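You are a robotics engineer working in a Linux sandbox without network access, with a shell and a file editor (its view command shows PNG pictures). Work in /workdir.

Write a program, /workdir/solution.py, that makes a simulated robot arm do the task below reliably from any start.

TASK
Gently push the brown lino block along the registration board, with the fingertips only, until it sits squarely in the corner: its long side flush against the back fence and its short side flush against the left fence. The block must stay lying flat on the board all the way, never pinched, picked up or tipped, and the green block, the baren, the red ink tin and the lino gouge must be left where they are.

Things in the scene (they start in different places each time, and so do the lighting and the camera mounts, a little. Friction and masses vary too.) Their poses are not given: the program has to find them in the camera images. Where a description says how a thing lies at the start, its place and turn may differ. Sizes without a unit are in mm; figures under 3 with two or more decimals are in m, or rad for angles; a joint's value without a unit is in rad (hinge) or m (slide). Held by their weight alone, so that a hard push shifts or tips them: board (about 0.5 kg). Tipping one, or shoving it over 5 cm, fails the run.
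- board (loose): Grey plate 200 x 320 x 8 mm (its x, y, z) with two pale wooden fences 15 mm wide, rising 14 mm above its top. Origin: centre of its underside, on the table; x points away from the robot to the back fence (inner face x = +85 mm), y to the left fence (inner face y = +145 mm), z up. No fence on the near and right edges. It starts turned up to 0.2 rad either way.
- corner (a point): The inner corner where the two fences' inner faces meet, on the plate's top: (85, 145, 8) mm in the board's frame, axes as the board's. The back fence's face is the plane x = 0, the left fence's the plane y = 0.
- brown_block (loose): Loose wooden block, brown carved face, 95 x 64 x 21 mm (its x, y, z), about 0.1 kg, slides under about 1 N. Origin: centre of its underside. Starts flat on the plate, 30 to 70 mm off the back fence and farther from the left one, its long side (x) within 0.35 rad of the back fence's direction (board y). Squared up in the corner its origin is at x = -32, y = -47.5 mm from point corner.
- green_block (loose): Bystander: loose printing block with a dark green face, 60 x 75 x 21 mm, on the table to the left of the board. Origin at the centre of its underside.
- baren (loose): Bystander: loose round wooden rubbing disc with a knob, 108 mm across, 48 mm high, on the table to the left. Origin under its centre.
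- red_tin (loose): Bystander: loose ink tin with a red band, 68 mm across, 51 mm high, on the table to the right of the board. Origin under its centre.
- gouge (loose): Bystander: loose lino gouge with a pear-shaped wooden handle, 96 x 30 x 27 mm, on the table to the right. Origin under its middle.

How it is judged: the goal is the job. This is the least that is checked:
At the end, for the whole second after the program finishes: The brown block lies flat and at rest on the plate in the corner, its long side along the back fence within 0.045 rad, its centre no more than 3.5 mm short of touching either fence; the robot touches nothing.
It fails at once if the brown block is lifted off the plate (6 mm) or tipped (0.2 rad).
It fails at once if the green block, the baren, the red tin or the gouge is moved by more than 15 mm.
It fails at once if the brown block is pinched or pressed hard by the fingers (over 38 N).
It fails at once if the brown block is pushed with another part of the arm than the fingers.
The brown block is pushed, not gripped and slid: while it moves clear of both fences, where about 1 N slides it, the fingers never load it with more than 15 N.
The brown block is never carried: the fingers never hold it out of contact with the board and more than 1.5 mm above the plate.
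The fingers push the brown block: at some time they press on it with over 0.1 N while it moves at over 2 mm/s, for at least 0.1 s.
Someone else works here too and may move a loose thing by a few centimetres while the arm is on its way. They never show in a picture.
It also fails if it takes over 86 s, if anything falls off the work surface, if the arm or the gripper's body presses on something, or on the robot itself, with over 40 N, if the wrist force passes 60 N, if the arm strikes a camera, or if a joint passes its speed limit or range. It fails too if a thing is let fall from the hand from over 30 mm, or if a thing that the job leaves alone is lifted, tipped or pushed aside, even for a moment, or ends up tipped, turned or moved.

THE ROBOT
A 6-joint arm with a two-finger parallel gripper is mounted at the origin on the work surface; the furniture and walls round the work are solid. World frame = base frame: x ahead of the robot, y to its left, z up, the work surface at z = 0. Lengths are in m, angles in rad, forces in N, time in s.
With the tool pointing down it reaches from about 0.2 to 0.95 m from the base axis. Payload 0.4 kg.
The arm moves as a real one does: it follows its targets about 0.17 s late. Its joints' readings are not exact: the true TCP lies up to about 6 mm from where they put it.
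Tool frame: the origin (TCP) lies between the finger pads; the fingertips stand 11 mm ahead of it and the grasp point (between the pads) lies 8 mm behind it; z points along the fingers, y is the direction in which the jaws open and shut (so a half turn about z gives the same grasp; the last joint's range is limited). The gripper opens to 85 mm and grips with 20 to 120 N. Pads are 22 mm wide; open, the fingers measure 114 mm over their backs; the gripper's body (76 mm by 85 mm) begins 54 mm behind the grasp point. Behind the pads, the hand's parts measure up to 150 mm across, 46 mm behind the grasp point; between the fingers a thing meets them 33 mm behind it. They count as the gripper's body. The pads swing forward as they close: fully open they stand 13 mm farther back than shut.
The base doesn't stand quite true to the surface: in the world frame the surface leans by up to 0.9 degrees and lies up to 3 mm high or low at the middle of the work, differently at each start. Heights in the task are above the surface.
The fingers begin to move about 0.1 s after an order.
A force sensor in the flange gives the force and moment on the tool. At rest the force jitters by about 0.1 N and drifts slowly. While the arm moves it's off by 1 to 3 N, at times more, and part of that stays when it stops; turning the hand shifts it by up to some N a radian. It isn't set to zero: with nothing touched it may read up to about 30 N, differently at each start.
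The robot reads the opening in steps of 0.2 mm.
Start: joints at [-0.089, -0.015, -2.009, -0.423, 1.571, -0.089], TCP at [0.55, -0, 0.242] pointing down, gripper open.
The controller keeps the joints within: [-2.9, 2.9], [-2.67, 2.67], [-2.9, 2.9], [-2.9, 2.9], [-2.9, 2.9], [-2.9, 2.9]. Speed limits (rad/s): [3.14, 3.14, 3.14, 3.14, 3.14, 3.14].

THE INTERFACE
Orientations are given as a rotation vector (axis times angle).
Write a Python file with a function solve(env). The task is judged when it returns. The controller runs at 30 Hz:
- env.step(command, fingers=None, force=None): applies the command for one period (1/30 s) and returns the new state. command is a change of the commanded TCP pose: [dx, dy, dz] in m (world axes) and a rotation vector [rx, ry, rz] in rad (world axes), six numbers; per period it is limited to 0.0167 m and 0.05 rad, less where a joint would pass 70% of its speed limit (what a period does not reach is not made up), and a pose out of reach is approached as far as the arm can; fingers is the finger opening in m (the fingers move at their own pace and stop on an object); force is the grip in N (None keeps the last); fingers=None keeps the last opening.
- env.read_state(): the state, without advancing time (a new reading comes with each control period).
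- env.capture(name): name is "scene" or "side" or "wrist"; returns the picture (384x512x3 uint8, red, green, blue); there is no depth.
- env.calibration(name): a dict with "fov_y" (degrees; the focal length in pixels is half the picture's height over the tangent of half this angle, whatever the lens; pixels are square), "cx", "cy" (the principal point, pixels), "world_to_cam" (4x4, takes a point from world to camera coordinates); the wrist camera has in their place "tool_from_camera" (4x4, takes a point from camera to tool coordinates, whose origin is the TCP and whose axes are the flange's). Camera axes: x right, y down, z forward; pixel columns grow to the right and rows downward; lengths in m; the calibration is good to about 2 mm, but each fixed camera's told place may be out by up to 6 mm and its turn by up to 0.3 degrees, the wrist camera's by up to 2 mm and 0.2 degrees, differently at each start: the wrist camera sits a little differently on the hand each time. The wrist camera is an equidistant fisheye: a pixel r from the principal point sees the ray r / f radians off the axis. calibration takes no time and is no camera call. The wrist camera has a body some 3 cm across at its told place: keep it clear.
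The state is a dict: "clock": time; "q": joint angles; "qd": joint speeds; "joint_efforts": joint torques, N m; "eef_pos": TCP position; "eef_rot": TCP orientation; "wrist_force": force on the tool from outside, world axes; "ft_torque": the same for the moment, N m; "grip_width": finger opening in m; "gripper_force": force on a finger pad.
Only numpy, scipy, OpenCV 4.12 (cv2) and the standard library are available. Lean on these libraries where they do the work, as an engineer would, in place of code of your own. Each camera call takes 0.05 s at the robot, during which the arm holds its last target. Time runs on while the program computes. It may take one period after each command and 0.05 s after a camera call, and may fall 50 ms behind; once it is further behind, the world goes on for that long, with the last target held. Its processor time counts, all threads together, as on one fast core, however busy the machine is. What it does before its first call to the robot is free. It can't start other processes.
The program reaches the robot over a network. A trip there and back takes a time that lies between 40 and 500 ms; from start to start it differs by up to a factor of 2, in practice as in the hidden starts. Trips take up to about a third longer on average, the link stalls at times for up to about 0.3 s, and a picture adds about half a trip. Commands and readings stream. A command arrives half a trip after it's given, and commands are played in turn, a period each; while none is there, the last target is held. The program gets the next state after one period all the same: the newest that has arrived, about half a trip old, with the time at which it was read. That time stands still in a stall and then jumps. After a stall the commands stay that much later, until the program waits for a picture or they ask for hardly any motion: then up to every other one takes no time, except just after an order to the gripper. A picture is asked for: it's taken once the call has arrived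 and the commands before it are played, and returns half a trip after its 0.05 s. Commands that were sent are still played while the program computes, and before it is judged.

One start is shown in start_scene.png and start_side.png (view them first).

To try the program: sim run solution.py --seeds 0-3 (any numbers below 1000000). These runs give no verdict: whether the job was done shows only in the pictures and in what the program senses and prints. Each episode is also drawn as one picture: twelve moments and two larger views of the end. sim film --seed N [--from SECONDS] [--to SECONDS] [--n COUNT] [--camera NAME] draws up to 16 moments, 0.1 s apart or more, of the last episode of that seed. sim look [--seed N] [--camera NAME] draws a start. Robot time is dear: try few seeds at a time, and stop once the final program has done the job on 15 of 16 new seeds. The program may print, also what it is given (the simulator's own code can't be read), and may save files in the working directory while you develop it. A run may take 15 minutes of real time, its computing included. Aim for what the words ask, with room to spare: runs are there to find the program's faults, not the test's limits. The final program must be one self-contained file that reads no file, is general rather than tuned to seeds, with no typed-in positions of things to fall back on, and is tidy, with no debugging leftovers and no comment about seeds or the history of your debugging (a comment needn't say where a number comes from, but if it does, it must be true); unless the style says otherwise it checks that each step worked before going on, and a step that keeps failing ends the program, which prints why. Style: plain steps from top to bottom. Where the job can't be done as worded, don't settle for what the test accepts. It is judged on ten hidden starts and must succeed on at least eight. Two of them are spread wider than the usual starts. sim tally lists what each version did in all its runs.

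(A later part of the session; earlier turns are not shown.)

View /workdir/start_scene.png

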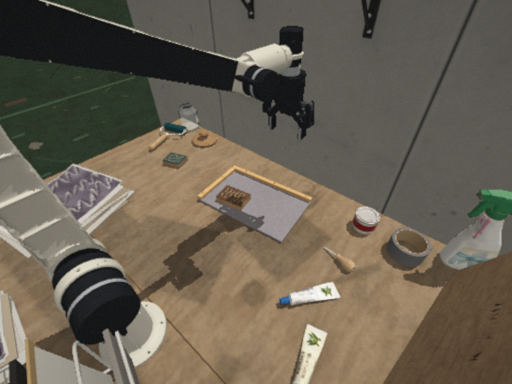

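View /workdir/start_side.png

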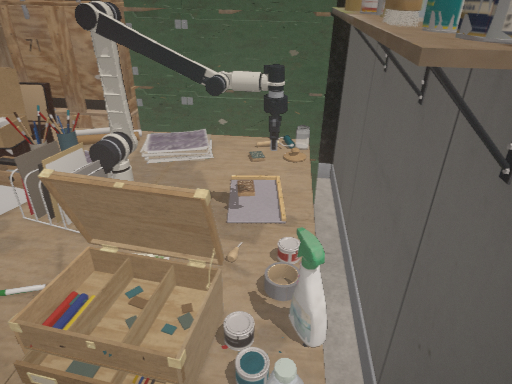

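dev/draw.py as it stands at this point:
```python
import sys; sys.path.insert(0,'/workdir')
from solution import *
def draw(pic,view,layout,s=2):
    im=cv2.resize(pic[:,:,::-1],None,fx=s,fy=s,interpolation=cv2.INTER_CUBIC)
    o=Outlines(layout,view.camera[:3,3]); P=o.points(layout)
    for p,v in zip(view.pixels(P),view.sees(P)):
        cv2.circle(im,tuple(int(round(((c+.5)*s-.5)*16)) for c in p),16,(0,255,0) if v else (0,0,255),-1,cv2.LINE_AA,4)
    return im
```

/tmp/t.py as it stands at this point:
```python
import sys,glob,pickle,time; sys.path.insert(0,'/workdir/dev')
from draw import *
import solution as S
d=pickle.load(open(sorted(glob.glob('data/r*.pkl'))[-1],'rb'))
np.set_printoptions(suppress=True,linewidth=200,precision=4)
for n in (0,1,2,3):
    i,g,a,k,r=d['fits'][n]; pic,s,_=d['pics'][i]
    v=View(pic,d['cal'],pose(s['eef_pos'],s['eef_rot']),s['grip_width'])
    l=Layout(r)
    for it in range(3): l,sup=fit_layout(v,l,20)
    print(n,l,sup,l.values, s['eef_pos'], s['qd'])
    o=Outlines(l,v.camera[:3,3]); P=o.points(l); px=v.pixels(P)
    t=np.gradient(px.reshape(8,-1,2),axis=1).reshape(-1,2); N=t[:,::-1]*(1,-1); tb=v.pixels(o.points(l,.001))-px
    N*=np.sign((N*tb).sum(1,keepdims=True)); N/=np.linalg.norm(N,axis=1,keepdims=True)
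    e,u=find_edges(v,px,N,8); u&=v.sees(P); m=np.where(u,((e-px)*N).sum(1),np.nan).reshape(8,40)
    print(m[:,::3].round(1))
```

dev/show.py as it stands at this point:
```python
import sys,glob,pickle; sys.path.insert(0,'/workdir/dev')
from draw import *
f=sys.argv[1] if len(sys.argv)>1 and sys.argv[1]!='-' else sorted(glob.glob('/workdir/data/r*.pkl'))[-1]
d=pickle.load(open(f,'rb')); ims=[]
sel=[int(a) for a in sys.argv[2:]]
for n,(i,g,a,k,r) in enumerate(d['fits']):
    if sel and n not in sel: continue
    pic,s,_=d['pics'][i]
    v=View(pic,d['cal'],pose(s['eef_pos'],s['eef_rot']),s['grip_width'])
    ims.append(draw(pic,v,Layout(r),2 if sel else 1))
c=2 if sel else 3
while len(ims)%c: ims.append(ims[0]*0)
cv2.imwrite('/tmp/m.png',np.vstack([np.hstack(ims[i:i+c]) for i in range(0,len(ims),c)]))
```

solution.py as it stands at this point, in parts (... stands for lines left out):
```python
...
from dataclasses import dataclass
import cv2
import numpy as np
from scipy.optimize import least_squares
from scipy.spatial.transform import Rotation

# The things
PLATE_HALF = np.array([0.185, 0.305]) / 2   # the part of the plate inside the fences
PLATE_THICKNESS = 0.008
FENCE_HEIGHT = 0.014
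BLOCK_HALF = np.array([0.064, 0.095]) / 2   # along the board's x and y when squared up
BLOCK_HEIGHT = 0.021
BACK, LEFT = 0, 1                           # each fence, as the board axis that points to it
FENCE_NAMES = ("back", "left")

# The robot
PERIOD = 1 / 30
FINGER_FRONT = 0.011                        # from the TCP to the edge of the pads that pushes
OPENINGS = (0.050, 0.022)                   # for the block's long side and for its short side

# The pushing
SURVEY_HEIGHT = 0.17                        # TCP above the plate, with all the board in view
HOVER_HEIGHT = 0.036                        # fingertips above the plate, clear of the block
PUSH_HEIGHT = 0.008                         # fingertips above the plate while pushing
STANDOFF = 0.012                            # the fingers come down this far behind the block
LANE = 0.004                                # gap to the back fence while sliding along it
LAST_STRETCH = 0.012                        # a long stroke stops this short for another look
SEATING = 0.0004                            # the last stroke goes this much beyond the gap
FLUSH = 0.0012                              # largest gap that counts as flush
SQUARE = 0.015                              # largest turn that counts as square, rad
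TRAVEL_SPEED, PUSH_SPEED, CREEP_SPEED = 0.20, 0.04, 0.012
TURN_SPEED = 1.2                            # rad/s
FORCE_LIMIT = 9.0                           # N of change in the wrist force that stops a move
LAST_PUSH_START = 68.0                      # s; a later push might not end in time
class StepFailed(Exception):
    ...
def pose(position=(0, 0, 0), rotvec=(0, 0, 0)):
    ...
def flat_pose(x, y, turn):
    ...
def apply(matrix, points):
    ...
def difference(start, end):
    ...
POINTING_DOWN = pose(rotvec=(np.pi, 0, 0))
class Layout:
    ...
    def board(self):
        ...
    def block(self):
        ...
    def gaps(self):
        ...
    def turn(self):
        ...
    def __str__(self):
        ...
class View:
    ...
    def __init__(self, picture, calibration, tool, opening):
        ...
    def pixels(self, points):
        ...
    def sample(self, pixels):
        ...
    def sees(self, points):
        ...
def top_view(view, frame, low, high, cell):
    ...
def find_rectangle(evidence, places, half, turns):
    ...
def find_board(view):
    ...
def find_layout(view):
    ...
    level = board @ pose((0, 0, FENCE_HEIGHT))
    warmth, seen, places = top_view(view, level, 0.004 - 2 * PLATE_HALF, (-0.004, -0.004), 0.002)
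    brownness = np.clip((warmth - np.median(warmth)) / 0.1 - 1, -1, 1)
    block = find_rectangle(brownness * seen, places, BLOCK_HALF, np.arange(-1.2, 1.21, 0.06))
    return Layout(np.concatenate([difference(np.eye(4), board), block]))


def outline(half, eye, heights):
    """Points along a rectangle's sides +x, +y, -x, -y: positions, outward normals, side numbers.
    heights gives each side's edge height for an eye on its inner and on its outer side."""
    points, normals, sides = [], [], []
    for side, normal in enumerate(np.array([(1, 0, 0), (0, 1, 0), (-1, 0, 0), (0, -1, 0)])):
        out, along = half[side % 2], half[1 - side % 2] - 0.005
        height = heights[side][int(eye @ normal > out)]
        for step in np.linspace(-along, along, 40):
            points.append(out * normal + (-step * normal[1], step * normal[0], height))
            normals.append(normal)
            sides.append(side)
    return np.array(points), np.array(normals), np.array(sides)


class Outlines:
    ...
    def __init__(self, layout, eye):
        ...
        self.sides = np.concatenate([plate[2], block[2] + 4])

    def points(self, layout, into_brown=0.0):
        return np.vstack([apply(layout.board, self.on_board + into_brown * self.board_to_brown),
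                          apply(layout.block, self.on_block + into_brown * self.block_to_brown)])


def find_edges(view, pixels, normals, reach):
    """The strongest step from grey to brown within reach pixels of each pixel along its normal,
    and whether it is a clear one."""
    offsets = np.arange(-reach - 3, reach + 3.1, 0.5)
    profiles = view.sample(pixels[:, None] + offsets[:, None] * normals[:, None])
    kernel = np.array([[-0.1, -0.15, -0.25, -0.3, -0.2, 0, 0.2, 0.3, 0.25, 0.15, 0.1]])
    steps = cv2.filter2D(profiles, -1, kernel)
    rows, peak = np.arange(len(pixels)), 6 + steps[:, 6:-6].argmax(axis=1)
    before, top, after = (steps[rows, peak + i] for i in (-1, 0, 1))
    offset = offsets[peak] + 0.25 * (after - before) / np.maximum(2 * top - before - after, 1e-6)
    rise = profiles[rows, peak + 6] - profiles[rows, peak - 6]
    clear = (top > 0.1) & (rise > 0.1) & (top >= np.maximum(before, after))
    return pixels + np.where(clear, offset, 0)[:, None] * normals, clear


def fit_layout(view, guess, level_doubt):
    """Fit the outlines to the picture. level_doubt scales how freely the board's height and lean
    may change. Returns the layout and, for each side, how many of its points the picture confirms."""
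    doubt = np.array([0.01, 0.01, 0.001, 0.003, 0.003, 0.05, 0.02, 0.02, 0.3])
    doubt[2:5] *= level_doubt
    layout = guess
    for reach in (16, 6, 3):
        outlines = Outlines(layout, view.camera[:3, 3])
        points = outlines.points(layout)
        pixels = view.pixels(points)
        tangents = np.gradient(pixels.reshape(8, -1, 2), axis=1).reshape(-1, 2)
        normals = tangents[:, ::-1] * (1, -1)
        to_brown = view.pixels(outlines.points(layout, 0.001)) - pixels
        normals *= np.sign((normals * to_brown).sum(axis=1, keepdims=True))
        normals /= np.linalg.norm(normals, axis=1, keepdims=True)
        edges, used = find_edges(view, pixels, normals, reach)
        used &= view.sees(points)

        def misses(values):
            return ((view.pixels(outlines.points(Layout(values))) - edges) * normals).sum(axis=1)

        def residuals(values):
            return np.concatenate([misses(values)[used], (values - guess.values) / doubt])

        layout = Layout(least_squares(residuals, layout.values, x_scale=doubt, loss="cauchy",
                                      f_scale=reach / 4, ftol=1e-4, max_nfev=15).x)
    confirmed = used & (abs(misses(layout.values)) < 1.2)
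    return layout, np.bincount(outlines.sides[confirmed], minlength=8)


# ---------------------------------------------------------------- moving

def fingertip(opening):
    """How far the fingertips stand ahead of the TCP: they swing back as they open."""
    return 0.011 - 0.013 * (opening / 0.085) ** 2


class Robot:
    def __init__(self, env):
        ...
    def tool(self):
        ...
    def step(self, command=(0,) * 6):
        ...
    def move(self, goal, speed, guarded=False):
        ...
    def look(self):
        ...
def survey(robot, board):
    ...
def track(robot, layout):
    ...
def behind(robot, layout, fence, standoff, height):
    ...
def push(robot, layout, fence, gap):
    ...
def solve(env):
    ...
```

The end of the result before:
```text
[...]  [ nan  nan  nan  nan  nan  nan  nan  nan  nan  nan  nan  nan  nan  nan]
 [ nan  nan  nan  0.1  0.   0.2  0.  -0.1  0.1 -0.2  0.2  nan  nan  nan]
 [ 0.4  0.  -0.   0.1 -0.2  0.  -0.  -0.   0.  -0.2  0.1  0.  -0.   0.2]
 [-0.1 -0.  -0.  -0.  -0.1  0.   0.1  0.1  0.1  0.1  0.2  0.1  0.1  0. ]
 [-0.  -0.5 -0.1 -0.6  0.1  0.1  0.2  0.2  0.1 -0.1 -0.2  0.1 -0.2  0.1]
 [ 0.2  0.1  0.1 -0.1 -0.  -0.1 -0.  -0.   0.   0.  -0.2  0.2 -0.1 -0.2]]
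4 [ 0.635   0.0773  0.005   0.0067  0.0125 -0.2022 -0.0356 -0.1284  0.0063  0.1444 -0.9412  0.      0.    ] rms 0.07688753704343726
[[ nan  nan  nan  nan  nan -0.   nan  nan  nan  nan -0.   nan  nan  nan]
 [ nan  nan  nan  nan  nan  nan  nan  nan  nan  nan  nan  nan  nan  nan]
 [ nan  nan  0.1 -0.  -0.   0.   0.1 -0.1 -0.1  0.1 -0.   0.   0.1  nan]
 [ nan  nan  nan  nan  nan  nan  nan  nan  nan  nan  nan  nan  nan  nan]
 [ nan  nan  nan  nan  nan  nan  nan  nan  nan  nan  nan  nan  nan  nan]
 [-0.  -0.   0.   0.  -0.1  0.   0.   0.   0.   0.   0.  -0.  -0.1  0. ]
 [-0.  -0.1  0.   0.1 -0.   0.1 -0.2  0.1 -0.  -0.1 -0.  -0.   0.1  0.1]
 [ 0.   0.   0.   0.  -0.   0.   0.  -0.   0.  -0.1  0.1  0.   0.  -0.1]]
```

```bash
cd /workdir; cat > /tmp/z.py <<'E'
import glob,pickle,cv2,numpy as np
d=pickle.load(open(sorted(glob.glob('data/r*.pkl'))[-1],'rb'))
P=[d['pics'][f[0]][0][:,:,::-1] for f in d['fits']]
a=P[2][85:265,135:385]; b=P[9][60:240,130:380]; c=P[10][90:270,130:380]; e=cv2.imread('pics/look_12.png')[195:285,45:170]
ims=[cv2.resize(x,(1000,720),interpolation=cv2.INTER_CUBIC) for x in (a,b,c,e)]
im=np.vstack([np.hstack(ims[:2]),np.hstack(ims[2:])])
cv2.imwrite('/tmp/z.png',(255*(im/255.)**.7).astype(np.uint8))
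E
python3 /tmp/z.py
```

View /tmp/z.png

View /workdir/pics/film_2_0.png

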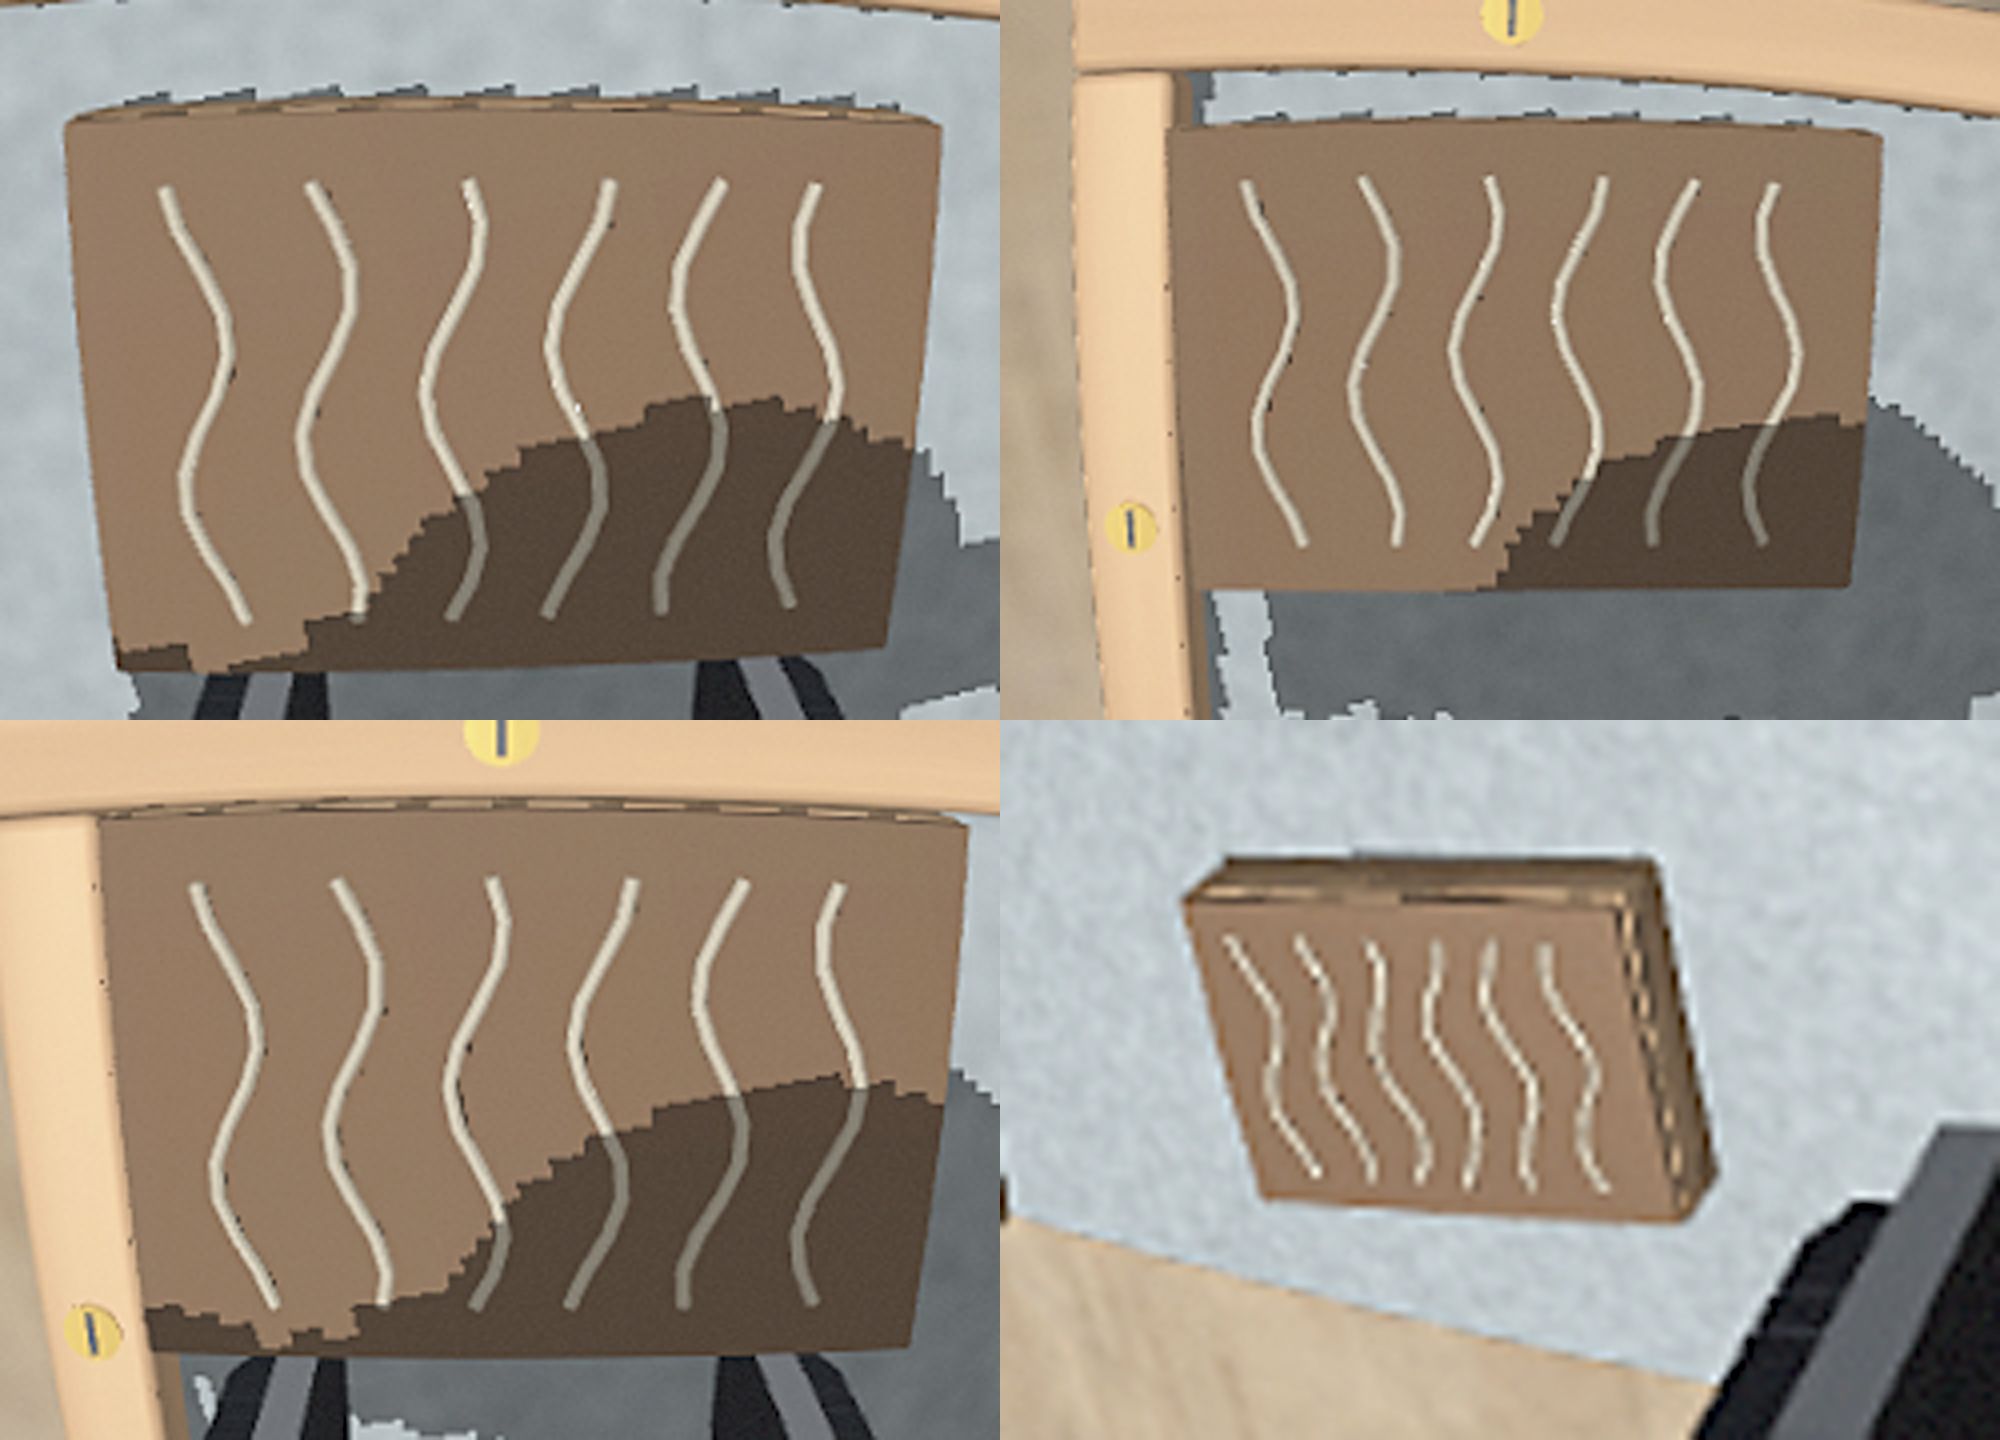

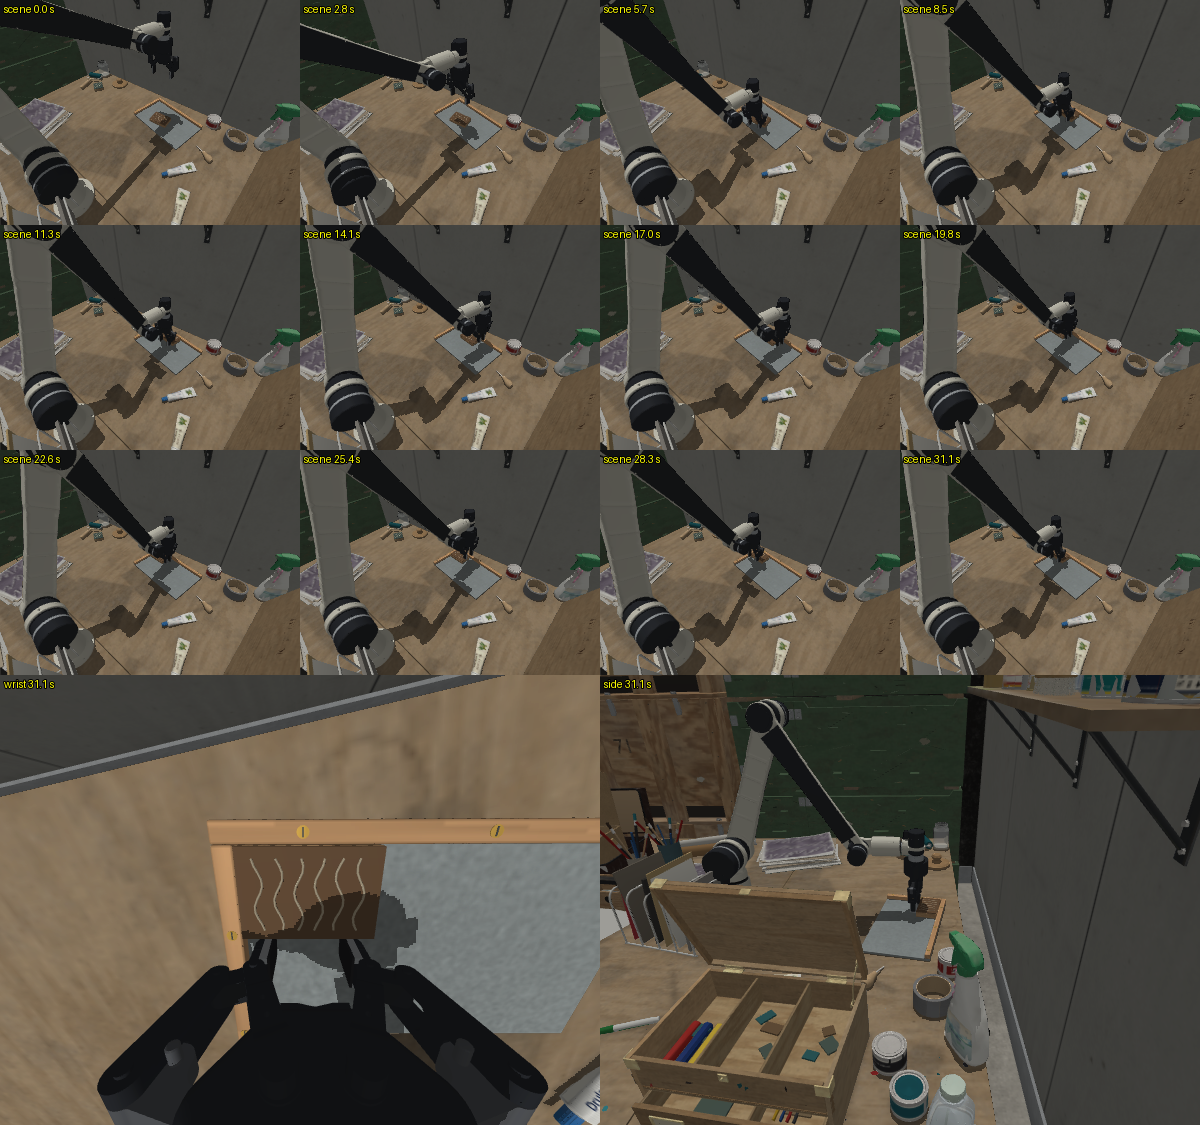

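```bash
cd /workdir; python3 - <<'E'
s=open('solution.py').read()
a=s.index('def outline('); b=s.index('def find_edges(')
s=s[:a]+'''def outline(half, eye, profiles):
    """Points around a rectangle, on its sides +x, +y, -x, -y in turn. A side's profile is a rule
    (min or max) and its edges as (outset, height): the innermost or outermost from the eye is taken."""
    points = []
    for side, (x, y) in enumerate([(1, 0), (0, 1), (-1, 0), (0, -1)]):
        out, along = half[side % 2], half[1 - side % 2] - 0.005
        rule, edges = profiles[side]
        ahead = out - eye[0] * x - eye[1] * y
        outset, height = rule(edges, key=lambda edge: (ahead + edge[0]) / (eye[2] - edge[1]))
        middle = ((out + outset) * x, (out + outset) * y, height)
        points.append(middle + np.outer(np.linspace(-along, along, SIDE_POINTS), (-y, x, 0)))
    return np.array(points)


class Outlines:
    """The lines where grey meets brown, as seen from one place. Sides 0 to 3 are the plate's
    (the back and the left fence, the near and the right edge), 4 to 7 the block's."""

    def __init__(self, layout, eye):
        fence = min, [(0, 0), (0, FENCE_HEIGHT)]
        rim = max, [(0, 0), (0, -PLATE_THICKNESS)]
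        block = max, [(0, 0), (0, BLOCK_HEIGHT - LINO_THICKNESS), (-LINO_INSET, BLOCK_HEIGHT)]
        middle = flat_pose(*-PLATE_HALF, 0)
        eye_over_plate = apply(np.linalg.inv(layout.board @ middle), eye)
        self.on_board = apply(middle, outline(PLATE_HALF, eye_over_plate, [fence, fence, rim, rim]))
        self.on_block = outline(BLOCK_HALF, apply(np.linalg.inv(layout.block), eye), 4 * [block])

    def points(self, layout):
        return np.vstack([apply(layout.board, self.on_board), apply(layout.block, self.on_block)])


def normals_to_brown(pixels):
    """Unit normals of the outlines in the picture: out of the plate and into the block."""
    normals = np.gradient(pixels, axis=1)[..., ::-1] * (-1, 1)
    normals[4:] *= -1
    return normals / np.linalg.norm(normals, axis=-1, keepdims=True)


def beside_bare_plate(view, pixels, normals):
    """Which outline points should have a strip of plate in view on their grey side."""
    bare = np.zeros(view.warmth.shape, np.uint8)
    cv2.fillPoly(bare, [pixels[:4].reshape(-1, 2).round().astype(np.int32)], 1)
    cv2.fillPoly(bare, [pixels[4:].reshape(-1, 2).round().astype(np.int32)], 0)
    return cv2.remap(bare, (pixels - 6 * normals).astype(np.float32), None, cv2.INTER_NEAREST) > 0


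'''+s[b:]
a=s.index('def fit_layout('); b=s.index('# ---------------------------------------------------------------- moving')
s=s[:a]+'''def fit_layout(view, guess, level_doubt):
    """Fit the outlines to the picture; level_doubt scales how freely the board's height and lean
    may change. Returns the layout and, per side, how many points should show and how many do."""
    doubt = np.array([0.005, 0.005, 0.001, 0.002, 0.002, 0.02, 0.01, 0.01, 0.2])
    doubt[2:5] *= level_doubt
    layout = guess
    for reach in (18, 8, 3):
        outlines = Outlines(layout, view.camera[:3, 3])
        points = outlines.points(layout)
        pixels = view.pixels(points)
        normals = normals_to_brown(pixels)
        expected = view.sees(points) & beside_bare_plate(view, pixels, normals)
        edges, clear = find_edges(view, pixels.reshape(-1, 2), normals.reshape(-1, 2), reach)
        edges, used = edges.reshape(pixels.shape), clear.reshape(expected.shape) & expected

        def misses(values):
            return ((view.pixels(outlines.points(Layout(values))) - edges) * normals).sum(axis=-1)

        def residuals(values):
            miss = misses(values)[used]
            capped = miss / np.hypot(1, miss / (reach / 3))
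            return np.concatenate([capped, (values - guess.values) / doubt])

        layout = Layout(least_squares(residuals, layout.values, x_scale=doubt, max_nfev=15).x)
    confirmed = used & (abs(misses(layout.values)) < 1.2)
    return layout, expected.sum(axis=1), confirmed.sum(axis=1)


'''+s[b:]
s=s.replace('''BLOCK_HEIGHT = 0.021
''','''BLOCK_HEIGHT = 0.021
LINO_THICKNESS, LINO_INSET = 0.003, 0.001   # the carved face is a little smaller than the wood
''').replace('''# The robot
''','''SIDE_POINTS = 40

# The robot
''')
open('solution.py','w').write(s)
d=open('dev/draw.py').read().replace("P=o.points(layout)","P=o.points(layout); px=view.pixels(P); ok=view.sees(P)&beside_bare_plate(view,px,normals_to_brown(px))").replace("zip(view.pixels(P),view.sees(P))","zip(px.reshape(-1,2),ok.ravel())")
open('dev/draw.py','w').write(d)
E
cat > dev/refit.py <<'E'
import sys,glob,pickle,time; sys.path.insert(0,'/workdir/dev')
from draw import *
import solution as S
np.set_printoptions(suppress=True,linewidth=220,precision=4)
d=pickle.load(open(sorted(glob.glob('data/r*.pkl'))[-1],'rb'))
for inset in (0.0005,0.001,0.0013):
  S.LINO_INSET=inset; l=None; print('inset',inset)
  for n,(i,g,a,k,r) in enumerate(d['fits']):
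    pic,s,_=d['pics'][i]
    v=View(pic,d['cal'],pose(s['eef_pos'],s['eef_rot']),s['grip_width'])
    if l is None: g=Layout(g)
    else:
        g=Layout(l.values.copy()); B=np.linalg.inv(l.board)@Layout(r).block; g.values[6:]=B[0,3],B[1,3],np.arctan2(B[1,0],B[0,0])
    t=time.process_time(); l,ex,co=fit_layout(v,g,5 if n==0 else 1); t=time.process_time()-t
    o=Outlines(l,v.camera[:3,3]); px=v.pixels(o.points(l)); N=normals_to_brown(px)
    e,u=find_edges(v,px.reshape(-1,2),N.reshape(-1,2),3); u=u.reshape(8,-1)&v.sees(o.points(l))&beside_bare_plate(v,px,N)
    m=((e.reshape(px.shape)-px)*N).sum(-1)
    print(n,l,l.values[:6],ex,ex-co,np.array([np.median(a[b]) if b.any() else 0 for a,b in zip(m,u)]).round(2),'front %.1f'%(1000*((np.linalg.inv(pose(s['eef_pos'],s['eef_rot']))@l.block)[0,3])),round(t,2))
E
OMP_NUM_THREADS=1 python3 dev/refit.py
cat > dev/plot.py <<'E'
import sys,glob,pickle,numpy as np,cv2
f=sys.argv[1] if len(sys.argv)>1 else sorted(glob.glob('/workdir/data/r*.pkl'))[-1]
d=pickle.load(open(f,'rb')); S=[s for c,s in d['log']]
t=np.array([s['clock'] for s in S]); F=np.array([s['wrist_force'] for s in S]); F-=F[:5].mean(0); P=np.array([s['eef_pos'] for s in S])
im=np.full((800,1600,3),255,np.uint8); X=t/t.max()*1590
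for y in range(-8,9,2): cv2.line(im,(0,250-y*30),(1600,250-y*30),(220,220,220)); cv2.putText(im,str(y),(0,250-y*30),0,.4,0)
for k in range(0,int(t.max()),2): cv2.putText(im,str(k),(int(k/t.max()*1590),795),0,.4,0)
for k,c in enumerate([(0,0,255),(0,160,0),(255,0,0)]):
    cv2.polylines(im,[np.c_[X,250-F[:,k]*30].astype(np.int32)],0,c); cv2.polylines(im,[np.c_[X,780-(P[:,k]-P[:,k].min())*1000].astype(np.int32)],0,c)
cv2.imwrite('/tmp/f.png',im)
E
python3 dev/plot.py
```

View /tmp/f.png

```text
inset 0.0005
0 gaps 81.1 mm back, 80.4 mm left, turn 0.256 rad [ 0.6332  0.0771  0.0043  0.0085  0.0057 -0.2008] [40 40 40 40 40 40 40 40] [0 0 0 0 0 0 0 0] [ 0.02  0.06  0.03  0.07 -0.09  0.27 -0.11  0.23] front 27.6 0.02
1 gaps 81.0 mm back, 80.6 mm left, turn 0.255 rad [ 0.6335  0.0758  0.0047  0.0087  0.0076 -0.2001] [14 30 12 34 40 40 40 40] [ 0  0  0  0  0  0  0 36] [-0.06  0.    0.02  0.04 -0.32  0.2  -0.36  1.45] front 54.0 0.03
2 gaps 12.8 mm back, 80.2 mm left, turn 0.007 rad [ 0.6337  0.0756  0.0058  0.0087  0.0081 -0.202 ] [39 28  0 23 40 40 40 40] [ 0  0  0  0  0  0  0 40] [-0.05 -0.03  0.   -0.03 -0.13  0.07 -0.1   2.32] front 43.6 0.03
3 gaps 3.3 mm back, 79.9 mm left, turn 0.007 rad [ 0.6336  0.0755  0.0059  0.0092  0.0082 -0.202 ] [31 26  0 23 35 40 40 40] [ 0  0  0  0  0  0  0 40] [ 0.    0.02  0.   -0.01 -0.14  0.05 -0.09  2.3 ] front 43.6 0.03
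4 gaps 2.9 mm back, 79.5 mm left, turn 0.010 rad [ 0.6337  0.0759  0.0043  0.0101  0.0082 -0.2059] [ 5  0 33  0  0 40 40 40] [5 0 0 0 0 0 0 0] [ 2.83  0.    0.04  0.    0.    0.05 -0.01  0.03] front 72.9 0.04
5 gaps 5.9 mm back, 3.8 mm left, turn 0.048 rad [ 0.6326  0.0744  0.0044  0.0093  0.0084 -0.2052] [ 0 24 26  0  0  0 40 40] [0 0 0 0 0 0 0 0] [ 0.    0.06 -0.02  0.    0.    0.    0.    0.  ] front 59.9 0.02
6 gaps 6.0 mm back, 1.8 mm left, turn 0.046 rad [ 0.6326  0.0746  0.0044  0.0088  0.0088 -0.2045] [ 0 24 25  0  0  0 40 40] [0 0 0 0 0 0 0 0] [ 0.    0.02 -0.01  0.    0.    0.   -0.    0.02] front 59.1 0.02
7 gaps 6.0 mm back, 1.6 mm left, turn 0.041 rad [ 0.6327  0.0765  0.0044  0.0085  0.009  -0.201 ] [ 0 24 25  0  0  0 40 40] [0 0 0 0 0 0 0 0] [0.   0.02 0.02 0.   0.   0.   0.02 0.07] front 59.1 0.02
8 gaps 6.2 mm back, 1.5 mm left, turn 0.037 rad [ 0.6329  0.0783  0.0044  0.0081  0.0092 -0.1957] [ 0 24 25  0  0  0 40 40] [0 0 0 0 0 0 0 0] [0.   0.01 0.02 0.   0.   0.   0.04 0.08] front 59.1 0.02
9 gaps 6.4 mm back, 0.9 mm left, turn 0.036 rad [ 0.6322  0.0779  0.0053  0.0097  0.0084 -0.1976] [32  5  3  8 40  0 40 40] [0 0 0 0 0 0 0 0] [ 0.01 -0.11 -0.45 -0.38 -0.14  0.   -0.15  0.02] front 53.5 0.02
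10 gaps 0.7 mm back, 1.2 mm left, turn -0.003 rad [ 0.6332  0.0778  0.0053  0.0097  0.0085 -0.1941] [14  0  0  0  0  0 39 40] [2 0 0 0 0 0 0 0] [0.05 0.   0.   0.   0.   0.   0.03 0.  ] front 43.5 0.02
inset 0.001
0 gaps 81.2 mm back, 80.2 mm left, turn 0.255 rad [ 0.6332  0.077   0.0046  0.01    0.0059 -0.2009] [40 40 40 40 40 40 40 40] [0 0 0 0 0 0 0 0] [-0.04  0.03 -0.02  0.02 -0.22  0.16 -0.24  0.12] front 27.4 0.02
1 gaps 81.1 mm back, 80.2 mm left, turn 0.255 rad [ 0.6336  0.0756  0.0049  0.0098  0.0076 -0.2004] [14 30 11 34 40 40 40 40] [ 0  0  0  0  0  0 23  0] [-0.04  0.03  0.01  0.05 -0.21  0.16 -1.22  0.18] front 54.1 0.03
2 gaps 12.8 mm back, 79.7 mm left, turn 0.006 rad [ 0.6337  0.0757  0.0056  0.0087  0.0087 -0.2021] [38 28  0 23 40 40 40 40] [ 0  0  0  0  0  0 21  0] [ 0.01  0.08  0.    0.14 -0.19  0.23 -1.21  0.19] front 43.6 0.03
3 gaps 3.3 mm back, 79.6 mm left, turn 0.006 rad [ 0.6336  0.0757  0.0056  0.0084  0.0093 -0.202 ] [31 26  0 23 39 40 40 40] [ 0  0  0  0  0  0 10  0] [ 0.02  0.04  0.    0.09 -0.28  0.2  -1.05  0.25] front 43.5 0.03
4 gaps 3.9 mm back, 79.6 mm left, turn 0.009 rad [ 0.6346  0.0757  0.005   0.0088  0.0103 -0.2047] [ 5  0 33  0  0 40 40 40] [0 0 0 0 0 0 0 0] [0.77 0.   0.07 0.   0.   0.08 0.01 0.07] front 72.7 0.03
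5 gaps 8.4 mm back, 2.3 mm left, turn 0.046 rad [ 0.6353  0.0736  0.0068  0.0082  0.0106 -0.2035] [ 3 24 25  0 12  0 40 40] [3 0 0 0 0 0 0 0] [-2.96  0.03  0.01  0.   -0.12  0.   -0.04 -0.  ] front 60.9 0.03
6 gaps 8.7 mm back, 0.2 mm left, turn 0.044 rad [ 0.6355  0.0737  0.0069  0.0076  0.0109 -0.2036] [ 3 24 25  0 12  0 40 40] [3 1 0 0 0 0 0 0] [ 0.   -0.04  0.05  0.   -0.03  0.   -0.02  0.02] front 60.3 0.03
7 gaps 8.8 mm back, -0.0 mm left, turn 0.040 rad [ 0.6356  0.0756  0.007   0.0074  0.011  -0.1998] [ 5 23 25  0 19  0 40 40] [5 0 0 0 2 0 0 0] [0.   0.01 0.03 0.   0.   0.   0.01 0.07] front 60.3 0.03
8 gaps 8.8 mm back, -0.0 mm left, turn 0.035 rad [ 0.6357  0.0774  0.007   0.0073  0.0111 -0.1947] [ 4 23 25  0 19  0 40 40] [4 0 0 0 1 0 0 0] [ 0.   -0.01  0.01  0.   -0.03  0.    0.    0.07] front 60.2 0.03
9 gaps 6.4 mm back, 0.5 mm left, turn 0.037 rad [ 0.6321  0.0775  0.0066  0.0078  0.0107 -0.1978] [31  5  3  8 40  0 40 40] [0 0 3 8 0 0 0 0] [ 0.02 -0.04 -2.   -2.09 -0.04  0.   -0.02  0.01] front 53.5 0.03
10 gaps 0.5 mm back, 0.7 mm left, turn -0.002 rad [ 0.6333  0.0773  0.0066  0.0079  0.0107 -0.1948] [14  0  0  0  0  0 39 40] [2 0 0 0 0 0 0 0] [-0.02  0.    0.    0.    0.    0.    0.03  0.  ] front 43.8 0.02
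inset 0.0013
0 gaps 81.2 mm back, 80.2 mm left, turn 0.255 rad [ 0.6332  0.077   0.0046  0.01    0.0059 -0.2009] [40 40 40 40 40 40 40 40] [0 0 0 0 0 0 0 0] [-0.04  0.03 -0.02  0.02 -0.22  0.16 -0.24  0.12] front 27.4 0.02
1 gaps 81.1 mm back, 80.2 mm left, turn 0.255 rad [ 0.6336  0.0756  0.0049  0.0099  0.0076 -0.2004] [14 30 11 34 40 40 40 40] [ 0  0  0  0  0  0 40  0] [-0.06  0.03  0.01  0.05 -0.14  0.12 -1.51  0.14] front 54.1 0.03
2 gaps 12.8 mm back, 79.7 mm left, turn 0.006 rad [ 0.6336  0.0755  0.006   0.0096  0.0081 -0.2021] [38 28  0 23 40 40 40 40] [ 0  0  0  0  0  0 40  0] [-0.02  0.01  0.   -0.   -0.11  0.08 -1.6   0.04] front 43.6 0.03
3 gaps 3.3 mm back, 79.4 mm left, turn 0.006 rad [ 0.6336  0.0754  0.006   0.0098  0.0084 -0.2021] [31 26  0 23 39 40 40 40] [ 0  0  0  0  0  0 40  0] [-0.01 -0.01  0.   -0.01 -0.15  0.07 -1.48  0.09] front 43.6 0.03
4 gaps 3.9 mm back, 79.4 mm left, turn 0.009 rad [ 0.6347  0.0753  0.0056  0.0098  0.009  -0.2048] [ 5  0 33  0  0 40 40 40] [0 0 0 0 0 0 0 0] [0.35 0.   0.05 0.   0.   0.04 0.01 0.03] front 72.6 0.02
5 gaps 8.2 mm back, 2.6 mm left, turn 0.047 rad [ 0.6351  0.0736  0.0069  0.0091  0.0093 -0.2041] [ 3 24 25  0 13  0 40 40] [3 0 0 0 0 0 0 0] [-2.76  0.02  0.    0.   -0.07  0.   -0.03  0.  ] front 60.7 0.03
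6 gaps 8.5 mm back, 0.4 mm left, turn 0.045 rad [ 0.6354  0.0737  0.007   0.0084  0.0096 -0.204 ] [ 3 24 25  0 10  0 40 40] [3 1 0 0 0 0 0 0] [ 0.   -0.05  0.01  0.    0.01  0.   -0.02  0.01] front 60.0 0.03
7 gaps 8.5 mm back, 0.3 mm left, turn 0.040 rad [ 0.6354  0.0756  0.0071  0.0082  0.0097 -0.1999] [ 4 24 25  0 19  0 40 40] [4 1 0 0 2 0 0 0] [0.   0.01 0.04 0.   0.   0.   0.04 0.07] front 60.0 0.03
8 gaps 8.6 mm back, 0.2 mm left, turn 0.036 rad [ 0.6355  0.0774  0.0071  0.0079  0.0098 -0.1952] [ 3 24 25  0 15  0 40 40] [3 1 0 0 1 0 0 0] [-3.22 -0.01  0.    0.   -0.01  0.    0.02  0.07] front 59.9 0.03
9 gaps 6.3 mm back, 0.2 mm left, turn 0.037 rad [ 0.632   0.0774  0.0072  0.0083  0.0097 -0.1979] [31  5  3  8 39  0 40 40] [0 0 3 8 0 0 0 0] [ 0.01 -0.05 -2.24 -2.32 -0.04  0.   -0.03 -0.  ] front 53.5 0.03
10 gaps 0.5 mm back, 0.6 mm left, turn -0.002 rad [ 0.6334  0.0771  0.0072  0.0083  0.0096 -0.195 ] [13  0  0  0  0  0 39 40] [1 0 0 0 0 0 0 0] [0.02 0.   0.   0.   0.   0.   0.03 0.01] front 43.8 0.02
```

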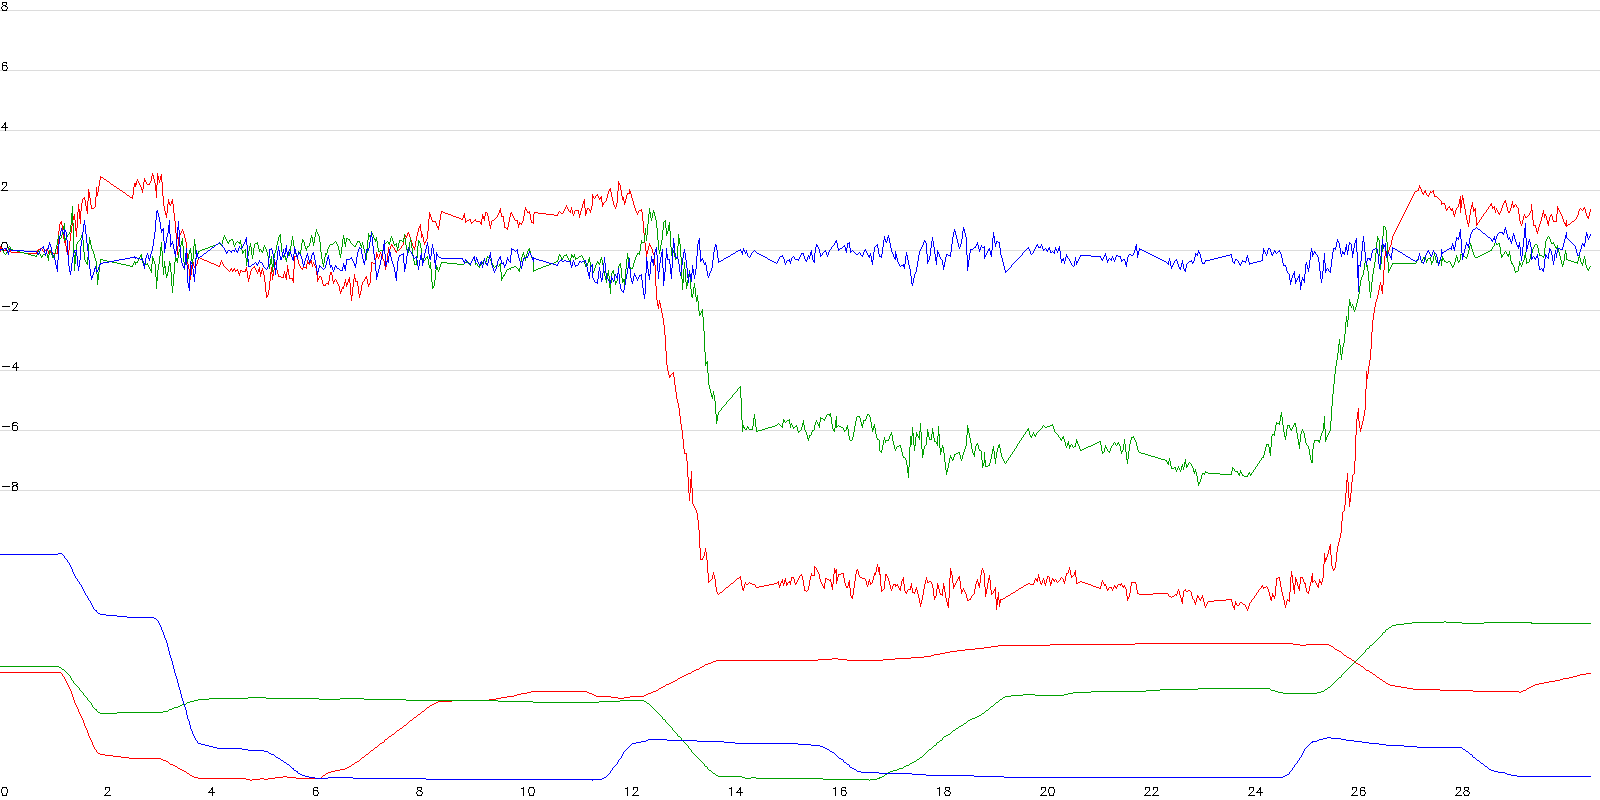

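```bash
cd /workdir; sed -i 's/for reach in (18, 8, 3)/for reach in (18, 8, 4)/' solution.py
cat > dev/exp.py <<'E'

def solve(env):
    robot=Robot(env); robot.opening=0.05
    b=find_board(robot.look())
    robot.move(b@pose((-PLATE_HALF[0]-0.05,-PLATE_HALF[1],SURVEY_HEIGHT))@POINTING_DOWN,TRAVEL_SPEED)
    v=robot.look(); l,ex,co=fit_layout(v,find_layout(v),5); print(l,ex,co,l.values.round(4))
    mid=l.board@pose((l.values[6],l.values[7],0))
    for (x,y,z,h) in [(-.055,0,.05,0),(0,0,.08,0),(-.11,0,.08,0),(-.05,.09,.06,0),(-.05,-.09,.06,0),(0,-.07,.05,1.57),(.0,0,.09,1.57),(-.07,-.06,.06,1.57)]:
        robot.move(mid@pose((x,y,z),(0,0,h))@POINTING_DOWN,TRAVEL_SPEED)
        l2,ex,co=fit_layout(robot.look(),l,1); print(l2,ex,ex-co,l2.values.round(4))
    y=-0.06 if l.values[7]<-0.15 else -0.245
    for w in (0.05,0.028):
        robot.opening=w
        robot.move(l.board@pose((-0.09,y,0.06))@POINTING_DOWN,TRAVEL_SPEED)
        l2,ex,co=fit_layout(robot.look(),l,1)
        robot.move(l2.board@pose((-0.09,y,0.006+fingertip(w)))@POINTING_DOWN,0.06)
        robot.look(); f0=robot.state['wrist_force'][2]; out=[]
        for i in range(150):
            robot.move.__self__.step((0,0,-0.0001,0,0,0)); robot.target[2,3]-=0.0001
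            h=(np.linalg.inv(l2.board)@robot.tool)[2,3]-fingertip(w); df=robot.state['wrist_force'][2]-f0
            out.append((round(float(h*1000),2),round(float(df),1)))
            if df>3: break
        for i in range(15): robot.step()
        print(w,robot.state['grip_width'],out[-12:],robot.state['wrist_force'][2]-f0,(np.linalg.inv(l2.board)@robot.target)[2,3]-fingertip(w),difference(robot.target,robot.tool).round(4))
        robot.move(pose((0,0,0.04))@robot.target,0.1)
E
cat solution.py dev/exp.py dev/rec.py > dev/inst.py; sim run dev/inst.py --seeds 3-4
```

```text
seed 3: ran (34.93 s, 0.2 s of it while the program computed)
  peaks (forces smoothed over 0.04 s; joint_speed as a share of its limit): {'wrist_N': 8.94, 'joint_speed': 0.47}
  printed:
    gaps 52.1 mm back, 154.0 mm left, turn -0.190 rad [40 40 40 40 40 40 40 40] [40 40 40 40 40 40 40 40] [ 0.6522  0.15    0.0012  0.0043 -0.0041  0.0237 -0.0841 -0.2015 -0.1897]
    gaps 52.2 mm back, 154.4 mm left, turn -0.187 rad [39 23 11 37 40 40 40 40] [0 0 0 0 0 0 0 0] [ 0.6536  0.1501  0.0027  0.0046 -0.0027  0.0218 -0.0842 -0.2019 -0.1874]
    gaps 51.5 mm back, 154.4 mm left, turn -0.187 rad [40 40  1 27 40 35  0 21] [0 0 0 0 0 0 0 0] [ 0.6529  0.1508  0.0032  0.0054 -0.0035  0.0239 -0.0835 -0.2019 -0.1865]
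    gaps 52.4 mm back, 154.3 mm left, turn -0.187 rad [ 0 39 40 34 29 40 40 40] [0 0 0 0 0 0 0 0] [ 0.6529  0.1505  0.0024  0.0052 -0.004   0.024  -0.0844 -0.2018 -0.1872]
    gaps 52.4 mm back, 154.2 mm left, turn -0.189 rad [40 39  8 40 40 40 40 40] [0 0 0 0 0 0 0 0] [ 0.6528  0.1495  0.0025  0.0055 -0.0039  0.0239 -0.0844 -0.2017 -0.189 ]
    gaps 52.2 mm back, 153.3 mm left, turn -0.188 rad [29  0 18 32 40 40 40 40] [0 0 0 0 0 0 0 0] [ 0.6541  0.1503  0.0024  0.0028 -0.0037  0.0238 -0.0842 -0.2008 -0.1878]
    gaps 52.5 mm back, 153.8 mm left, turn -0.189 rad [22  0 24  1 40 40 40 40] [0 0 0 0 0 0 0 0] [ 0.6522  0.1518  0.0027  0.0034 -0.0038  0.026  -0.0845 -0.2013 -0.1886]
    gaps 52.5 mm back, 153.3 mm left, turn -0.191 rad [26  0 28  0 26 40 32  0] [0 0 0 0 0 0 0 0] [ 0.6519  0.15    0.0027  0.0028 -0.0039  0.0237 -0.0845 -0.2008 -0.191 ]
    gaps 52.1 mm back, 154.1 mm left, turn -0.189 rad [27  0 20  8 40 40 40 40] [0 0 0 0 0 0 0 0] [ 0.6521  0.151   0.0024  0.0037 -0.0056  0.0238 -0.0841 -0.2016 -0.1887]
    0.05 0.05 [(3.57, -0.1), (3.46, -0.1), (3.36, -0.1), (3.25, -0.2), (3.16, -0.1), (3.05, 0.1), (2.95, 0.2), (2.86, 0.6), (2.84, 1.7), (2.82, 2.4), (2.82, 2.4), (2.81, 3.1)] 8.121611647921195 -0.001399805999414542 [ 0.003  -0.0016  0.0042 -0.0026 -0.0114 -0.0022]
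    0.028 0.028 [(3.07, -0.3), (2.97, -0.1), (2.87, -0.3), (2.8, -0.4), (2.71, -0.1), (2.58, -0.2), (2.47, -0.1), (2.46, 0.0), (2.39, 0.7), (2.36, 2.0), (2.36, 2.5), (2.35, 3.2)] 8.055573309470034 -0.0017998018531551752 [ 0.0029 -0.0015  0.0041 -0.0021 -0.0112 -0.0045]
    saved /workdir/data/r1799214883073.pkl
seed 4: ran (28.79 s, 0.2 s of it while the program computed)
  peaks (forces smoothed over 0.04 s; joint_speed as a share of its limit): {'wrist_N': 8.61, 'joint_speed': 0.37}
  printed:
    gaps 90.8 mm back, 82.6 mm left, turn -0.483 rad [40 40 40 40 40 40 40 40] [40 40 40 40 40 40 40 40] [ 0.6372  0.1324  0.0012 -0.0044  0.0113 -0.1759 -0.1228 -0.1301 -0.4831]
    gaps 91.0 mm back, 82.8 mm left, turn -0.482 rad [ 0 36 25 40 40 40 40 40] [0 0 0 0 0 0 0 0] [ 0.6378  0.1331  0.0015 -0.0035  0.0144 -0.175  -0.123  -0.1303 -0.4819]
    gaps 90.7 mm back, 82.9 mm left, turn -0.483 rad [40 40  4 40 40 40  3 11] [0 0 0 0 0 0 0 0] [ 0.6376  0.1333  0.0019 -0.0045  0.013  -0.1747 -0.1227 -0.1304 -0.4828]
    gaps 90.5 mm back, 82.6 mm left, turn -0.477 rad [ 0 25 40 29 25 31 40 40] [0 0 0 0 0 0 0 0] [ 0.637   0.1324  0.0013 -0.0051  0.0119 -0.1757 -0.1225 -0.1301 -0.4772]
    gaps 90.7 mm back, 82.6 mm left, turn -0.480 rad [ 6 34 24  0 40 40 40 40] [0 0 0 0 0 0 0 0] [ 0.6377  0.1316  0.0022 -0.0039  0.0103 -0.1763 -0.1227 -0.1301 -0.4802]
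    gaps 90.9 mm back, 82.8 mm left, turn -0.485 rad [ 4 10 24 36 40 40 40 40] [0 0 0 0 0 0 0 0] [ 0.6381  0.1341  0.002  -0.0044  0.013  -0.1733 -0.1229 -0.1303 -0.485 ]
    gaps 90.6 mm back, 80.7 mm left, turn -0.483 rad [26  0 21  0 40 40 40 40] [0 0 0 0 0 0 0 0] [ 0.6361  0.1332  0.0022 -0.0052  0.0117 -0.1715 -0.1226 -0.1282 -0.4829]
    gaps 90.9 mm back, 82.1 mm left, turn -0.485 rad [24 40 20  0 20 40 40  0] [0 0 0 0 0 0 0 0] [ 0.6361  0.1325  0.0025 -0.0053  0.0128 -0.1761 -0.1229 -0.1296 -0.4845]
    gaps 90.3 mm back, 81.3 mm left, turn -0.482 rad [35  0 21  0 40 40 40 40] [0 0 0 0 0 0 0 0] [ 0.6357  0.1331  0.0015 -0.0054  0.01   -0.1742 -0.1223 -0.1288 -0.4824]
    0.05 0.05 [(4.93, 0.1), (4.9, 0.1), (4.8, 0.1), (4.66, 0.1), (4.54, 0.1), (4.46, 0.1), (4.36, 0.8), (4.33, 1.7), (4.33, 1.6), (4.32, 2.7), (4.31, 2.6), (4.3, 3.6)] 8.510222353728803 0.0021003272408018662 [ 0.0018  0.0003  0.0021 -0.     -0.0086  0.0034]
    0.028 0.028 [(4.71, 0.1), (4.61, 0.1), (4.47, 0.2), (4.38, 0.1), (4.33, 0.0), (4.19, 0.3), (4.02, 0.4), (3.93, 0.5), (3.87, 1.5), (3.87, 1.7), (3.87, 1.7), (3.83, 3.6)] 7.545296333246943 0.0018003506208768734 [ 0.0017  0.0003  0.002   0.0002 -0.0081 -0.0016]
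    saved /workdir/data/r1799214877958.pkl
seed 3 drawn, picture: /workdir/pics/film_4_3.png
seed 4 drawn, picture: /workdir/pics/film_4_4.png
2 run
```

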